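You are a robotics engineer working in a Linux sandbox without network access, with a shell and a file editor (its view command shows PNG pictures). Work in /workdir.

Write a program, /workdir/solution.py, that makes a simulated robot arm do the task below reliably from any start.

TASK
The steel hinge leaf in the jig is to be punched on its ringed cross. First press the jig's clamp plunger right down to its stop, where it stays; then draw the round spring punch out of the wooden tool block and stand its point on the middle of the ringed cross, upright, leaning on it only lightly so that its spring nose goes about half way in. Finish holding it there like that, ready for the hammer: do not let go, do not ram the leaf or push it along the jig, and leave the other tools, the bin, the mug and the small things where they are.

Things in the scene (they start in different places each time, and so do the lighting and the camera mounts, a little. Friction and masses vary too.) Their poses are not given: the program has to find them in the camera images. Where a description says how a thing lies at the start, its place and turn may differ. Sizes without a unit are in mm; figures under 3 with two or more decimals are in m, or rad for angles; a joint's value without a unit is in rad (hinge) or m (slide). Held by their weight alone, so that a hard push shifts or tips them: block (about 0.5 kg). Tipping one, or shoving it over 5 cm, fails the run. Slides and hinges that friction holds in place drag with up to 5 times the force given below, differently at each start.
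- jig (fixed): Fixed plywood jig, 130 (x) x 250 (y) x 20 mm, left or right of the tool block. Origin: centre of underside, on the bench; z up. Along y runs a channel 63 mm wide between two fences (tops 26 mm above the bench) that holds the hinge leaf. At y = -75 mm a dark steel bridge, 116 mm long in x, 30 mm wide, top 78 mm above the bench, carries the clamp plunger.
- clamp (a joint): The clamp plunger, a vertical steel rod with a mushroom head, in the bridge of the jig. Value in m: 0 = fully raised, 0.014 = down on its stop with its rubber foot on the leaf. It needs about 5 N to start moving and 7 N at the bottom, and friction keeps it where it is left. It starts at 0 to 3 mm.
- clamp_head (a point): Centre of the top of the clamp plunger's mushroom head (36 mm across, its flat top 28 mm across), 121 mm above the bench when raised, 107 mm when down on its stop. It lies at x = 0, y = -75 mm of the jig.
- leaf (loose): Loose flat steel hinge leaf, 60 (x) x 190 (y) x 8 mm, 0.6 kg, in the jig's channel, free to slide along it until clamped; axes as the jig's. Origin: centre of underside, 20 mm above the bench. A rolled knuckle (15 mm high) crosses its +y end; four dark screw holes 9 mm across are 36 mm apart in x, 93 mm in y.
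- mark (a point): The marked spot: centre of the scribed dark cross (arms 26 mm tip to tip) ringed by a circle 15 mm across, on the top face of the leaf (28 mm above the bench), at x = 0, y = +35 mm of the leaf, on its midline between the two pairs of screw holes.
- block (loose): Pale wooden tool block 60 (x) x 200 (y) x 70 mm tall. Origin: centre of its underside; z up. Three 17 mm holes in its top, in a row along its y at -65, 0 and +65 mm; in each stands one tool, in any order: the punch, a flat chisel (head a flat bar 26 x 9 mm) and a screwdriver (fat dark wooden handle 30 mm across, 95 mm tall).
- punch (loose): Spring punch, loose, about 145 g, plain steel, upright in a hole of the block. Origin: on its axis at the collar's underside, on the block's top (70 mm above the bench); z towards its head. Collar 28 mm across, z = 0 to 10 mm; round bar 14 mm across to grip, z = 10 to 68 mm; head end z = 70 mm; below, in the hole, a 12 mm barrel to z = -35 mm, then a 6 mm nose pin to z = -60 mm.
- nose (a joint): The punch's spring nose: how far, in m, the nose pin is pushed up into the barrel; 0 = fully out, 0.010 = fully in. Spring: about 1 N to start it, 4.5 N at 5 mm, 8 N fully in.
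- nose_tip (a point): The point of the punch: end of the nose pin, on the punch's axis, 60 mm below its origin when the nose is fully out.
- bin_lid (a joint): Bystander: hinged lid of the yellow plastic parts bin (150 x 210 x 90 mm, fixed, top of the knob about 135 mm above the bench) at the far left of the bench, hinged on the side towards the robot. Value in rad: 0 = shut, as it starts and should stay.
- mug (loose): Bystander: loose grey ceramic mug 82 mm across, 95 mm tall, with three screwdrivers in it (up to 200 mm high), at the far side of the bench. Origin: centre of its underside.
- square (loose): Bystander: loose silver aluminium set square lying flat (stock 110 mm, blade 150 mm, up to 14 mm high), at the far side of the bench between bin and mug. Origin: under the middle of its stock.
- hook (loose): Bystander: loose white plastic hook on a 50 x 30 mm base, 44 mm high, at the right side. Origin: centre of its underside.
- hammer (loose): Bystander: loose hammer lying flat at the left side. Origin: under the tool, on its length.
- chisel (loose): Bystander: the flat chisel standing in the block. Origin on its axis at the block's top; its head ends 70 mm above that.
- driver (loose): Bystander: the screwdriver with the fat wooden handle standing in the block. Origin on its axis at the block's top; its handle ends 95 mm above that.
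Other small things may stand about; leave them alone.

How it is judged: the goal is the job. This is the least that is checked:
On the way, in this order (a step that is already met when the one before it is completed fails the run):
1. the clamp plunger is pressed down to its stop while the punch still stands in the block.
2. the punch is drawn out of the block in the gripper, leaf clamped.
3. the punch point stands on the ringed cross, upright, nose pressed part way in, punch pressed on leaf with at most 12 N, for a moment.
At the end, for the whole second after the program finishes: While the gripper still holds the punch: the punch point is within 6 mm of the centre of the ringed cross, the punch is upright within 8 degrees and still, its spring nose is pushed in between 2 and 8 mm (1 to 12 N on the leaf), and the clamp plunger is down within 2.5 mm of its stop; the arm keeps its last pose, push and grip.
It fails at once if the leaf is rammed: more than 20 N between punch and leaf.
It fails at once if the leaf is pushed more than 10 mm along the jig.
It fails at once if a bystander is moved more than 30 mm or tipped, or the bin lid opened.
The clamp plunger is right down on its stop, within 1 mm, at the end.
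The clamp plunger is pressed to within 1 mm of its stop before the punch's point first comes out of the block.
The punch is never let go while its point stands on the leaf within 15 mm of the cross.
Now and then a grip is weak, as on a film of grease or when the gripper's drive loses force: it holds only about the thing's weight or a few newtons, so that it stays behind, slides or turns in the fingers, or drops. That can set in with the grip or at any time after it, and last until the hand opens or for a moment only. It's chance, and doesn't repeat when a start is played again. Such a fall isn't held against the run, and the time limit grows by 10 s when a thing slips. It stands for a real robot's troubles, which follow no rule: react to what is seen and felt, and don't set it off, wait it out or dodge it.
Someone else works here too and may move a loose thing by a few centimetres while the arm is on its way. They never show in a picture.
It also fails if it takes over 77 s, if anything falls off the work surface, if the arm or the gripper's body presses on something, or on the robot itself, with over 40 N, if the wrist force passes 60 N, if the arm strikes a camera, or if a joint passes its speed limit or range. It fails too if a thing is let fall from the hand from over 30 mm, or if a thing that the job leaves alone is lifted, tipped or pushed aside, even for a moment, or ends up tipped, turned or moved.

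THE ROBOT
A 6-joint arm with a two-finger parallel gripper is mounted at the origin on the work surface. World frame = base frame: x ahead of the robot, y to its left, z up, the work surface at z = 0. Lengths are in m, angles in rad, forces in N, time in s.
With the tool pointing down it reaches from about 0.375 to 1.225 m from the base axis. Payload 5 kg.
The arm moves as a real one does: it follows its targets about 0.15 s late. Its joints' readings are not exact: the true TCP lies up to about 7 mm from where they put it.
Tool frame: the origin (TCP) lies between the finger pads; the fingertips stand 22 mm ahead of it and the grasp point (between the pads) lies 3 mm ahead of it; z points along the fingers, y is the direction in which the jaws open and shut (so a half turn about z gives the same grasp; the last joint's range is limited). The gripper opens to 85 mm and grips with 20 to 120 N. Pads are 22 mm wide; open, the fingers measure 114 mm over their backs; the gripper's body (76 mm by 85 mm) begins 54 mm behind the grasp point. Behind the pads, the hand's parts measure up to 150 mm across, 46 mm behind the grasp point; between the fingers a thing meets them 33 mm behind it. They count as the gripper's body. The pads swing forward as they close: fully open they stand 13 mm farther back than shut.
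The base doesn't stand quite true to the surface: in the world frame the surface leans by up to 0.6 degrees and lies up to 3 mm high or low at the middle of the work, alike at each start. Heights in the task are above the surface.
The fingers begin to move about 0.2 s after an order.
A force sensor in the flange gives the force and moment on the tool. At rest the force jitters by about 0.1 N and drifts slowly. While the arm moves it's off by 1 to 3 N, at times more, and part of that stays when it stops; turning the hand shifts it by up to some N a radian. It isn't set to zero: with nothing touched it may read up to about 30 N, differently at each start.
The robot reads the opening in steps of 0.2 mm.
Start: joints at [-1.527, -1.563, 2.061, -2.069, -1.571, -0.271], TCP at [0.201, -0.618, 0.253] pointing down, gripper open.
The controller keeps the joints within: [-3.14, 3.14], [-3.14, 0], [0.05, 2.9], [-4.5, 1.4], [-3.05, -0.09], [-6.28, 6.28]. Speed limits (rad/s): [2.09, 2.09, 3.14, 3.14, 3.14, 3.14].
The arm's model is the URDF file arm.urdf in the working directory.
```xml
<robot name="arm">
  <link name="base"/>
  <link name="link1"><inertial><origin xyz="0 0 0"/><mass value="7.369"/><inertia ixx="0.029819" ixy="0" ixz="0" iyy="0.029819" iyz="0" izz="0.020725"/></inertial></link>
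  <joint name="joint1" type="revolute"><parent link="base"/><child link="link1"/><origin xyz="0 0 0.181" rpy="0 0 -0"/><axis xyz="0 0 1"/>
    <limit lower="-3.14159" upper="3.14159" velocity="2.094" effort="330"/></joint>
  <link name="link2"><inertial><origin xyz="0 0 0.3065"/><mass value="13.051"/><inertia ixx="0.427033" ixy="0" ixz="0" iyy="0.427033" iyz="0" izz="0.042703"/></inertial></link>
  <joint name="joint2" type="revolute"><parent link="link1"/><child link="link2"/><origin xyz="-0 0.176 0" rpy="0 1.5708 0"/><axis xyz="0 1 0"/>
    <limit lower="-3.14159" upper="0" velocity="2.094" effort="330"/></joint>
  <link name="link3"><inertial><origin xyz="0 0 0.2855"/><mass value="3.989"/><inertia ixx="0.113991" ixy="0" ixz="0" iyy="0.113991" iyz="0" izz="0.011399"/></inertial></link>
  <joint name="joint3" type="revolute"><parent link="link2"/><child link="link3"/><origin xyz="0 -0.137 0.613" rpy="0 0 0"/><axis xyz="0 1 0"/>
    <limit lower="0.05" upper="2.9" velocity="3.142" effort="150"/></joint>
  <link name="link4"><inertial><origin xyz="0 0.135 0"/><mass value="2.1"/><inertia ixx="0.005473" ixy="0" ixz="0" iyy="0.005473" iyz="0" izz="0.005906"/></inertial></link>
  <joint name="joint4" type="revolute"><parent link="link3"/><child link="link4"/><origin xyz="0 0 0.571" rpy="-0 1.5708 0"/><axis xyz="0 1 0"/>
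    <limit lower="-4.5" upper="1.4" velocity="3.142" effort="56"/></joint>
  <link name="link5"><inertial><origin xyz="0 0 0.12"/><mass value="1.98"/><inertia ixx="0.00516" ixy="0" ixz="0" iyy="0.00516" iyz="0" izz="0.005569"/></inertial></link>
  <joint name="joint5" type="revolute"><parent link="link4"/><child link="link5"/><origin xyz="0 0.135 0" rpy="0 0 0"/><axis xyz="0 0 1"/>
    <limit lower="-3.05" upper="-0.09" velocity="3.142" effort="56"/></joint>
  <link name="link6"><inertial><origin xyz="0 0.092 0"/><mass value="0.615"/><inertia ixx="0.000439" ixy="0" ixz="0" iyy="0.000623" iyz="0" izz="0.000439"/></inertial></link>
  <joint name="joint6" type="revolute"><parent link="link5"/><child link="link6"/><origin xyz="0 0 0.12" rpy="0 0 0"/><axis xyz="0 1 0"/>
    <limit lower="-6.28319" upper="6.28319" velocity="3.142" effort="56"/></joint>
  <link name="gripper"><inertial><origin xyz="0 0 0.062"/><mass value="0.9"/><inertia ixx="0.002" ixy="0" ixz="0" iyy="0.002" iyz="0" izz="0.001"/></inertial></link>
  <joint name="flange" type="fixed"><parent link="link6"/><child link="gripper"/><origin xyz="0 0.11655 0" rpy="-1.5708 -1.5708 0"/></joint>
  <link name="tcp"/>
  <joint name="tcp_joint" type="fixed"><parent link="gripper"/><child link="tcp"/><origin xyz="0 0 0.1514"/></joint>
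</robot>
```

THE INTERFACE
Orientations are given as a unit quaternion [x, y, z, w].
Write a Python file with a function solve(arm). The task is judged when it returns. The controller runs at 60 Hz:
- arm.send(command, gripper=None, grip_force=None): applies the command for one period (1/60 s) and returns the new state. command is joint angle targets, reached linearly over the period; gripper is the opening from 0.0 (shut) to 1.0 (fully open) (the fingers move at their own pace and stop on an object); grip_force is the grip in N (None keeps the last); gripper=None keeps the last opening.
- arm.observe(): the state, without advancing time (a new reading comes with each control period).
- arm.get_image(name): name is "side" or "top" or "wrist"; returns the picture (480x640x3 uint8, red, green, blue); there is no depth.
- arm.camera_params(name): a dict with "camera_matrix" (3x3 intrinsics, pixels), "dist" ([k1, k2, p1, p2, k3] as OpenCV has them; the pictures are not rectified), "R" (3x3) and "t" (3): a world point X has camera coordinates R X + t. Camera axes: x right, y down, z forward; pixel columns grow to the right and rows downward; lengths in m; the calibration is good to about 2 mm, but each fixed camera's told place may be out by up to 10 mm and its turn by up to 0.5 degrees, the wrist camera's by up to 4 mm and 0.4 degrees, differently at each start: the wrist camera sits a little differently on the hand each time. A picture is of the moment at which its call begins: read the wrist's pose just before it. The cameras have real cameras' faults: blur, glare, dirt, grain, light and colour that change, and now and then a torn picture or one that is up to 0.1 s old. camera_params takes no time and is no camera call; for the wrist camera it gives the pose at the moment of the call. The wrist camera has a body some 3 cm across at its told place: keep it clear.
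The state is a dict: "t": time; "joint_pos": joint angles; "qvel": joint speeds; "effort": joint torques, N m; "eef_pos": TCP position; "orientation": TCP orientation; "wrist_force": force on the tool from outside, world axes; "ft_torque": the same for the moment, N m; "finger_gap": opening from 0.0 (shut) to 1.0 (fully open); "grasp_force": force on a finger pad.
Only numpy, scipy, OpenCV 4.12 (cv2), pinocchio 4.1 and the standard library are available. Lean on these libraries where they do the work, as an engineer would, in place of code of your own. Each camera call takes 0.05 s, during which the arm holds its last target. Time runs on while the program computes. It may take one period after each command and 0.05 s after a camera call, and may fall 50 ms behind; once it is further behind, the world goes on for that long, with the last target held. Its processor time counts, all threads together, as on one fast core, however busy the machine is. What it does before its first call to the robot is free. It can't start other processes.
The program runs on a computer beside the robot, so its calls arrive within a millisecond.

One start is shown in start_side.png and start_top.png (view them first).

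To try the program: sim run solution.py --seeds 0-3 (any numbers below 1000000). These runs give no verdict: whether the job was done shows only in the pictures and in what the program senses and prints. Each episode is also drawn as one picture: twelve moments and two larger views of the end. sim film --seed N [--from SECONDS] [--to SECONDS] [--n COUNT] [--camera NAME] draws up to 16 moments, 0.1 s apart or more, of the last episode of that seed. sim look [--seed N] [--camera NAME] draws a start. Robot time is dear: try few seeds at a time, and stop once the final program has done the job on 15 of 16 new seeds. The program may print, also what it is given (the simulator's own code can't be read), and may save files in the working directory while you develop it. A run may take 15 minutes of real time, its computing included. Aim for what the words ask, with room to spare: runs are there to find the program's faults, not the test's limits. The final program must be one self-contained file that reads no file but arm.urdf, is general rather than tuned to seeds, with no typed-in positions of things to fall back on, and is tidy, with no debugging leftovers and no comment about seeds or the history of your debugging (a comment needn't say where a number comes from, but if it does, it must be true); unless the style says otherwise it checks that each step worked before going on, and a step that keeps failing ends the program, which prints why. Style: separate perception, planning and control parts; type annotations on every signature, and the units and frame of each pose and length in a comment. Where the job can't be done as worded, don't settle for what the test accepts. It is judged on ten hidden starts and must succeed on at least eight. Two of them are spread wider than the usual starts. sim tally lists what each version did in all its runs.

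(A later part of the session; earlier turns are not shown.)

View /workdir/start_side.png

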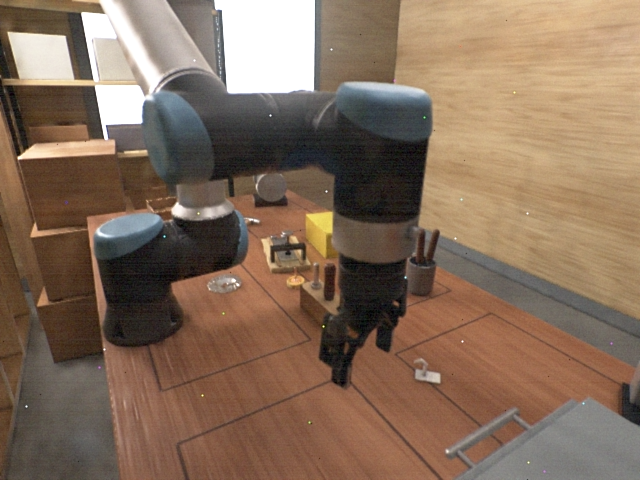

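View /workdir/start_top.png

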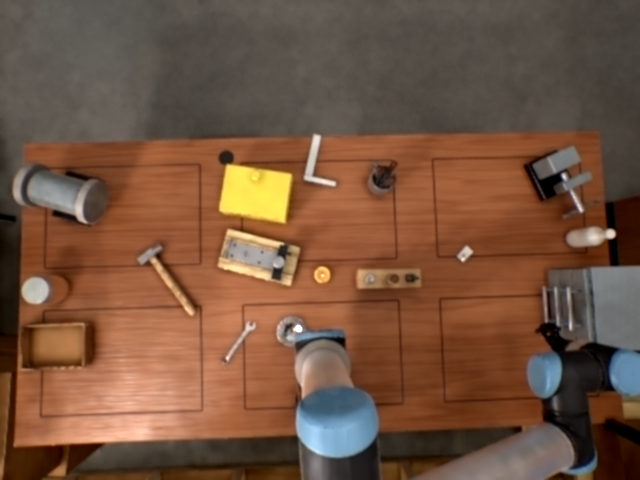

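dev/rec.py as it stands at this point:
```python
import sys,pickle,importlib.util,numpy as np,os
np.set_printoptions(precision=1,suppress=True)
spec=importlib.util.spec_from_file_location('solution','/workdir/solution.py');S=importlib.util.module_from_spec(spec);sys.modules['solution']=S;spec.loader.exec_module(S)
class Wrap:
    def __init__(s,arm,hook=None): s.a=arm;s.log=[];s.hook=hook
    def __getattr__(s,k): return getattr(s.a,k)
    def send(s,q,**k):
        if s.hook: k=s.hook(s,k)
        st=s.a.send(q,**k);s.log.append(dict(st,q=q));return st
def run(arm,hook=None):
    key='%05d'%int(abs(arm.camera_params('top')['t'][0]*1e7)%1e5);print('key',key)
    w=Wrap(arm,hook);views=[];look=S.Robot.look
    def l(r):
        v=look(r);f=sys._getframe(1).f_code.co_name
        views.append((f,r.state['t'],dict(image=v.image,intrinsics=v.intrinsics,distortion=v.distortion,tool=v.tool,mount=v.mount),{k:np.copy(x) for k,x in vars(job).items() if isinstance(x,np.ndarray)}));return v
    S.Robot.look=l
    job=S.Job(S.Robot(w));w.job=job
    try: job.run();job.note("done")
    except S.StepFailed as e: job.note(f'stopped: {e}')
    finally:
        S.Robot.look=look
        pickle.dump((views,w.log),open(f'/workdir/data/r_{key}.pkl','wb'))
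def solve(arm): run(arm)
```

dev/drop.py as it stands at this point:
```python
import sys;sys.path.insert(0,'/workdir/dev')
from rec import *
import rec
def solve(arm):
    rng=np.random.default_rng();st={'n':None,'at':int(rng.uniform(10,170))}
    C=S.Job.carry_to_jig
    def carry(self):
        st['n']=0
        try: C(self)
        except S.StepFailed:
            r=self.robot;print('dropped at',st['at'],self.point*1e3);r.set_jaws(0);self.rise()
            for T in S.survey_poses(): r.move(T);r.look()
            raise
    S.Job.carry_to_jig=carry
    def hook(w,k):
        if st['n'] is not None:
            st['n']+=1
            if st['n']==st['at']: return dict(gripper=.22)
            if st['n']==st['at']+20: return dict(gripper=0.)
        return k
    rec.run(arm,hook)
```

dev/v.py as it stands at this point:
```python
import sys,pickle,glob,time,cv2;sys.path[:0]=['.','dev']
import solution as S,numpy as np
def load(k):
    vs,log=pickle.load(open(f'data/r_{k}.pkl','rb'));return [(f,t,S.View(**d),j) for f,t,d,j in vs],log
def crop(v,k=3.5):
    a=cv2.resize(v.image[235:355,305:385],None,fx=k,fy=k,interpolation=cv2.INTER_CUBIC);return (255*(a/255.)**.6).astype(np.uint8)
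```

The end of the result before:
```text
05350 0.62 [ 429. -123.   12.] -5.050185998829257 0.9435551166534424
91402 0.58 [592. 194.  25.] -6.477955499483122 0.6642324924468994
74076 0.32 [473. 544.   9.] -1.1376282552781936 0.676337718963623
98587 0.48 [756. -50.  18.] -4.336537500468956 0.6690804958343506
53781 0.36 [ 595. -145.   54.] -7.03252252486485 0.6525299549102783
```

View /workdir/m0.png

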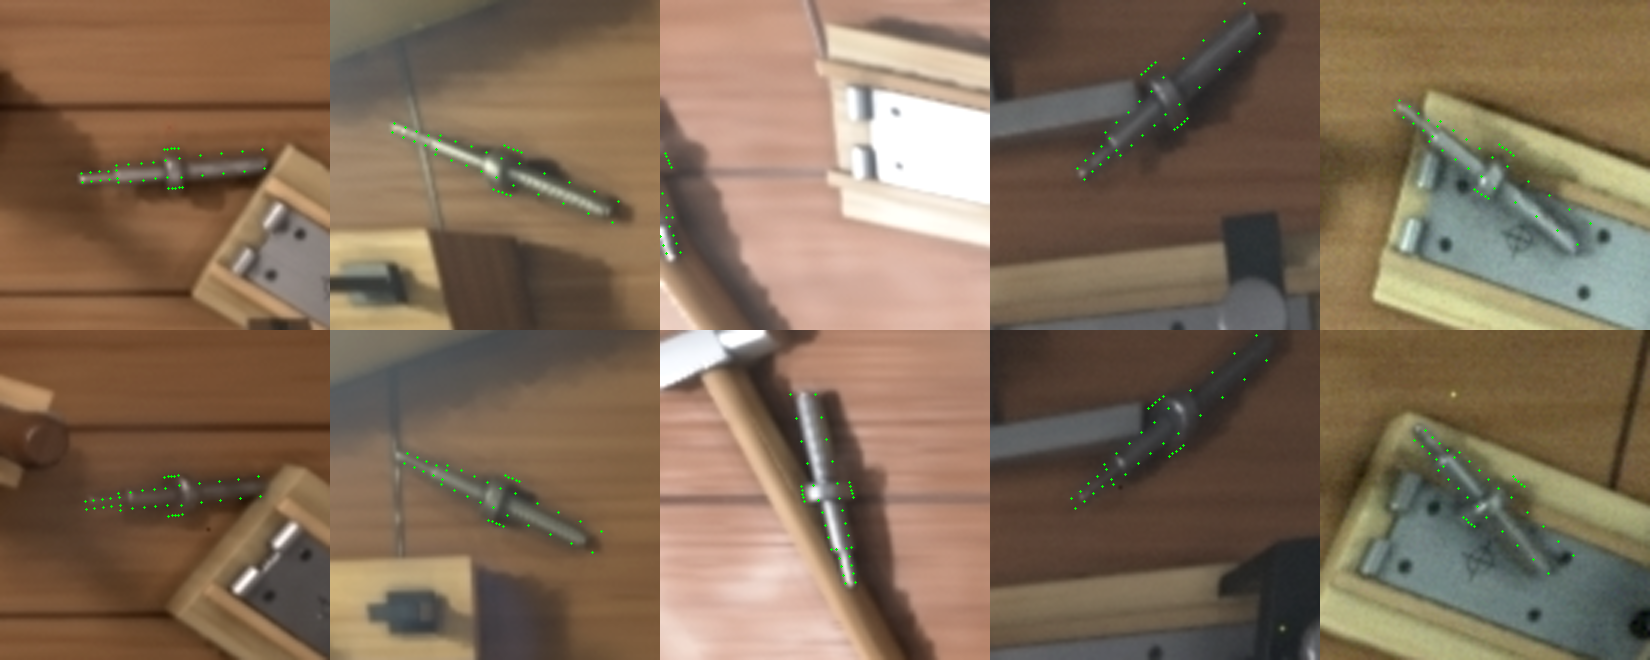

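```bash
cd /workdir; cat > dev/drop.py <<'E'
import sys;sys.path.insert(0,'/workdir/dev')
from rec import *
import rec
def solve(arm):
    rng=np.random.default_rng();st={'n':None,'at':int(rng.uniform(30,150))}
    C=S.carry_route
    def route(*a):
        if st['n'] is None: st['n']=0
        return C(*a)
    S.carry_route=route
    def hook(w,k):
        if st['n'] is not None:
            st['n']+=1
            if st['n']==st['at']: return dict(gripper=.2)
            if st['n']==st['at']+20: return dict(gripper=0.)
        return k
    rec.run(arm,hook)
E
sim run dev/drop.py --seeds 30-35 | grep -vE "survey|jig:|printed|drawn|block match" | cut -c1-200
```

```text
seed 30: ran (64.3 s, 2.5 s of it while the program computed)
  peaks (forces smoothed over 0.04 s; joint_speed as a share of its limit): {'wrist_N': 18.93, 'joint_speed': 0.69}
    key 96615
     14.4 s  clamp: travelled 11.4 mm, stopped by 15 N, +3.6 mm from the expected height
     22.9 s  around 0.64 0.61 [ 0.  -0.5  0. ]
     23.7 s  the grip feels weak: gripping anew
     29.2 s  the punch has dropped
     36.4 s  dropped punch: match 0.66 from afar, 0.77 from near [536.3 137.2  19.4] -5.3 6.8
     43.3 s  refit 0.71 [537.8 135.9  14.9] -8.4 tilt 45
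     44.2 s  the grip feels weak: gripping anew
     46.2 s  the punch has dropped
     54.6 s  dropped punch: match 0.66 from afar, 0.76 from near [536.7 136.4  17.4] -4.0 6.8
     61.5 s  refit 0.70 [537.5 136.4  14.1] -8.2 tilt 45
     62.9 s  the punch has dropped
     62.9 s  stopped: the punch keeps dropping
seed 31: ran (64.13 s, 2.51 s of it while the program computed)
  peaks (forces smoothed over 0.04 s; joint_speed as a share of its limit): {'wrist_N': 18.97, 'joint_speed': 0.7}
    key 71479
     14.9 s  clamp: travelled 12.4 mm, stopped by 16 N, +1.3 mm from the expected height
     22.7 s  around 0.57 0.47 [ 0.  -0.5  0. ]
     28.8 s  the punch has dropped
     36.6 s  dropped punch: match 0.61 from afar, 0.65 from near [521.6 382.9  20.4] -7.1 4.9
     43.6 s  refit 0.56 [520.1 383.   21.9] -8.6 tilt 45
     45.0 s  the punch has dropped
     54.2 s  dropped punch: match 0.60 from afar, 0.66 from near [523.3 382.5  19.9] -6.7 4.9
     61.2 s  refit 0.58 [521.4 382.8  21.8] -8.7 tilt 45
     62.7 s  the punch has dropped
     62.7 s  stopped: the punch keeps dropping
seed 32: ran (61.82 s, 2.58 s of it while the program computed)
  peaks (forces smoothed over 0.04 s; joint_speed as a share of its limit): {'wrist_N': 19.2, 'joint_speed': 0.59}
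    key 97167
     15.4 s  clamp: travelled 13.6 mm, stopped by 15 N, +0.1 mm from the expected height
     23.4 s  around 0.60 0.50 [ 0. -1.  0.]
     29.1 s  the punch has dropped
     35.8 s  dropped punch: match 0.71 from afar, 0.82 from near [489.2  50.4  19.4] -2.1 4.6
     42.6 s  refit 0.77 [488.   49.9  15.8] -3.0 tilt 15
     44.1 s  the punch has dropped
     52.2 s  dropped punch: match 0.73 from afar, 0.83 from near [489.5  50.5  18.7] -2.6 4.6
     59.0 s  refit 0.76 [488.2  49.   14.2] -8.4 tilt 15
     60.5 s  the punch has dropped
     60.5 s  stopped: the punch keeps dropping
seed 33: ran (62.25 s, 2.95 s of it while the program computed)
  peaks (forces smoothed over 0.04 s; joint_speed as a share of its limit): {'wrist_N': 20.1, 'joint_speed': 0.63}
    key 47784
     15.0 s  clamp: travelled 13.4 mm, stopped by 15 N, +1.7 mm from the expected height
     22.9 s  around 0.70 0.60 [-0.5 -0.5  0. ]
     27.9 s  the punch has dropped
     34.8 s  dropped punch: match 0.66 from afar, 0.77 from near [488.3 -45.3  22.4] -3.7 4.5
     42.0 s  refit 0.74 [488.3 -45.8  22.8] -4.1 tilt 15
     43.5 s  the punch has dropped
     52.1 s  dropped punch: match 0.67 from afar, 0.78 from near [487.7 -45.4  20. ] -4.4 4.5
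     59.4 s  refit 0.75 [486.1 -45.5  13.1] -6.7 tilt 15
     60.9 s  the punch has dropped
     60.9 s  stopped: the punch keeps dropping
seed 34: ran (40.06 s, 1.96 s of it while the program computed)
  peaks (forces smoothed over 0.04 s; joint_speed as a share of its limit): {'wrist_N': 17.59, 'joint_speed': 0.72}
    key 45514
     15.3 s  clamp: travelled 14.0 mm, stopped by 15 N, +2.3 mm from the expected height
     23.6 s  around 0.56 0.58 [-1.  0.  0.]
     24.4 s  the grip feels weak: gripping anew
     31.1 s  the punch has dropped
     38.5 s  dropped punch: match 0.66 from afar, 0.71 from near [ 619.7 -152.5   17.8] -4.0 7.7
     38.5 s  stopped: the dropped punch lies where the hand cannot get at it
seed 35: ran (63.38 s, 2.44 s of it while the program computed)
  peaks (forces smoothed over 0.04 s; joint_speed as a share of its limit): {'wrist_N': 20.66, 'joint_speed': 0.72}
    key 64756
     14.5 s  clamp: travelled 11.2 mm, stopped by 15 N, +3.5 mm from the expected height
     22.4 s  around 0.61 0.52 [-0.5  0.   0. ]
     28.9 s  the punch has dropped
     36.6 s  dropped punch: match 0.60 from afar, 0.74 from near [319.6 382.6  18.5] -7.5 4.2
     43.3 s  refit 0.67 [317.9 382.3  17.2] -3.5 tilt 45
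     44.8 s  the punch has dropped
     53.8 s  dropped punch: match 0.62 from afar, 0.74 from near [320.2 383.   17.4] -6.8 4.2
     60.6 s  refit 0.67 [319.4 381.8  19.4] -9.7 tilt 45
     62.0 s  the punch has dropped
     62.0 s  stopped: the punch keeps dropping
6 run
```

```bash
cd /workdir; python -c "
import sys;sys.path.insert(0,'dev')
from v import *
np.set_printoptions(precision=1,suppress=True)
r=[]
for k in('96615','71479','97167','64756'):
    vs,log=load(k);d=[x for x in vs if x[0]=='fetch_from_bench'][:2];t=d[1][1]
    r.append(np.hstack([cv2.resize(x[2].image[100:380,200:480],None,fx=1.6,fy=1.6) for x in d]))
    print(k,d[1][2].tool[:3,3]*1e3);f0=[s for s in log if s['t']>d[0][1]][0]['wrist_force']
    for s in [s for s in log if t-1<s['t']<t+1.5][::12]: print('  %.2f z %.1f gap %.1f f %.0f'%(s['t'],s['eef_pos'][2]*1e3,s['finger_gap']*85,s['grasp_force']),s['wrist_force']-f0)
cv2.imwrite('m0.png',np.vstack([np.hstack(r[:2]),np.hstack(r[2:])])[...,::-1])
"
```

View /workdir/m0.png

```text
96615 [528.   90.3  32.1]
  42.32 z 45.5 gap 30.1 f 0 [ 0.3 -0.5  0.1]
  42.52 z 41.5 gap 30.1 f 0 [ 0.7  0.1 -0.1]
  42.72 z 37.6 gap 30.1 f 0 [-0.2  0.5  0.1]
  42.92 z 33.7 gap 30.1 f 0 [-0.3  0.3 -0.6]
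  43.12 z 32.2 gap 30.1 f 0 [ 0.   0.2 -0.5]
  43.60 z 32.1 gap 30.1 f 0 [0.3 0.5 0.1]
  43.80 z 32.1 gap 9.8 f 78 [0.2 0.7 3.9]
  44.00 z 32.2 gap 9.8 f 78 [-1.4  0.4  5.9]
  44.20 z 32.2 gap 10.8 f 56 [0.2 1.1 4.1]
  44.40 z 32.2 gap 10.8 f 56 [-0.   1.5  4.1]
  44.60 z 32.1 gap 37.4 f 0 [-0.   0.6  0.7]
71479 [528.  430.   31.7]
  42.61 z 45.2 gap 30.1 f 0 [-0.6  0.1  0.3]
  42.81 z 41.2 gap 30.1 f 0 [ 0.1 -0.4  0.7]
  43.01 z 37.2 gap 30.1 f 0 [ 0.5 -0.8  0.3]
  43.21 z 33.4 gap 30.1 f 0 [ 0.2 -0.1 -0.2]
  43.41 z 31.8 gap 30.1 f 0 [ 0.1  0.3 -0.2]
  43.88 z 31.7 gap 30.1 f 0 [ 0.4 -0.3  0.3]
  44.08 z 31.8 gap 9.8 f 79 [-0.2  0.1  2.9]
  44.27 z 31.9 gap 9.8 f 78 [0.  0.1 2.1]
  44.48 z 31.8 gap 9.8 f 78 [ 0.2 -0.2  1.8]
  44.67 z 31.8 gap 9.8 f 78 [-0.5  0.2  2.1]
  44.88 z 31.7 gap 37.3 f 0 [-0.1 -0.1  0.3]
  45.08 z 31.7 gap 38.0 f 0 [-0.  -0.3  0.3]
97167 [483.9  84.6  35. ]
  41.62 z 48.4 gap 30.1 f 0 [0.9 0.3 0.2]
  41.82 z 44.4 gap 30.1 f 0 [ 0.4  0.3 -0.2]
  42.02 z 40.5 gap 30.1 f 0 [ 0.4 -0.   0.2]
  42.22 z 36.6 gap 30.1 f 0 [ 0.2  0.2 -0.4]
  42.42 z 35.1 gap 30.1 f 0 [ 0.4  0.3 -0.5]
  42.92 z 35.0 gap 30.1 f 0 [ 0.5  0.4 -0.4]
  43.12 z 35.1 gap 10.2 f 79 [-0.6  0.6  4.8]
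  43.33 z 35.1 gap 10.2 f 78 [-0.3  0.6  3.6]
  43.52 z 35.1 gap 10.2 f 78 [-0.5  0.6  4. ]
  43.73 z 35.1 gap 10.2 f 78 [-0.6  0.7  3.8]
  43.92 z 35.0 gap 37.3 f 0 [ 0.6  0.3 -0.3]
64756 [297.8 424.7  29.6]
  42.33 z 43.1 gap 30.1 f 0 [-0.  -0.7  0.3]
  42.53 z 39.1 gap 30.1 f 0 [-0.6 -0.2 -0.8]
  42.73 z 35.1 gap 30.1 f 0 [-0.7 -0.5 -0.4]
  42.93 z 31.3 gap 30.1 f 0 [ 0.  -0.2 -0.8]
  43.13 z 29.7 gap 30.1 f 0 [-0.3 -0.3 -0.1]
  43.58 z 29.6 gap 30.1 f 0 [-0.7 -0.  -0.2]
  43.78 z 29.7 gap 10.0 f 78 [-0.1 -0.7  3. ]
  43.98 z 29.8 gap 10.0 f 78 [-0.1 -0.1  2.4]
  44.18 z 29.7 gap 10.0 f 78 [-0.6 -0.3  2.4]
  44.38 z 29.7 gap 10.0 f 78 [-0.5 -0.8  2.5]
  44.58 z 29.6 gap 37.3 f 0 [-0.1 -0.7  0.2]
  44.78 z 29.6 gap 38.0 f 0 [-0.2 -0.1 -0.2]
```

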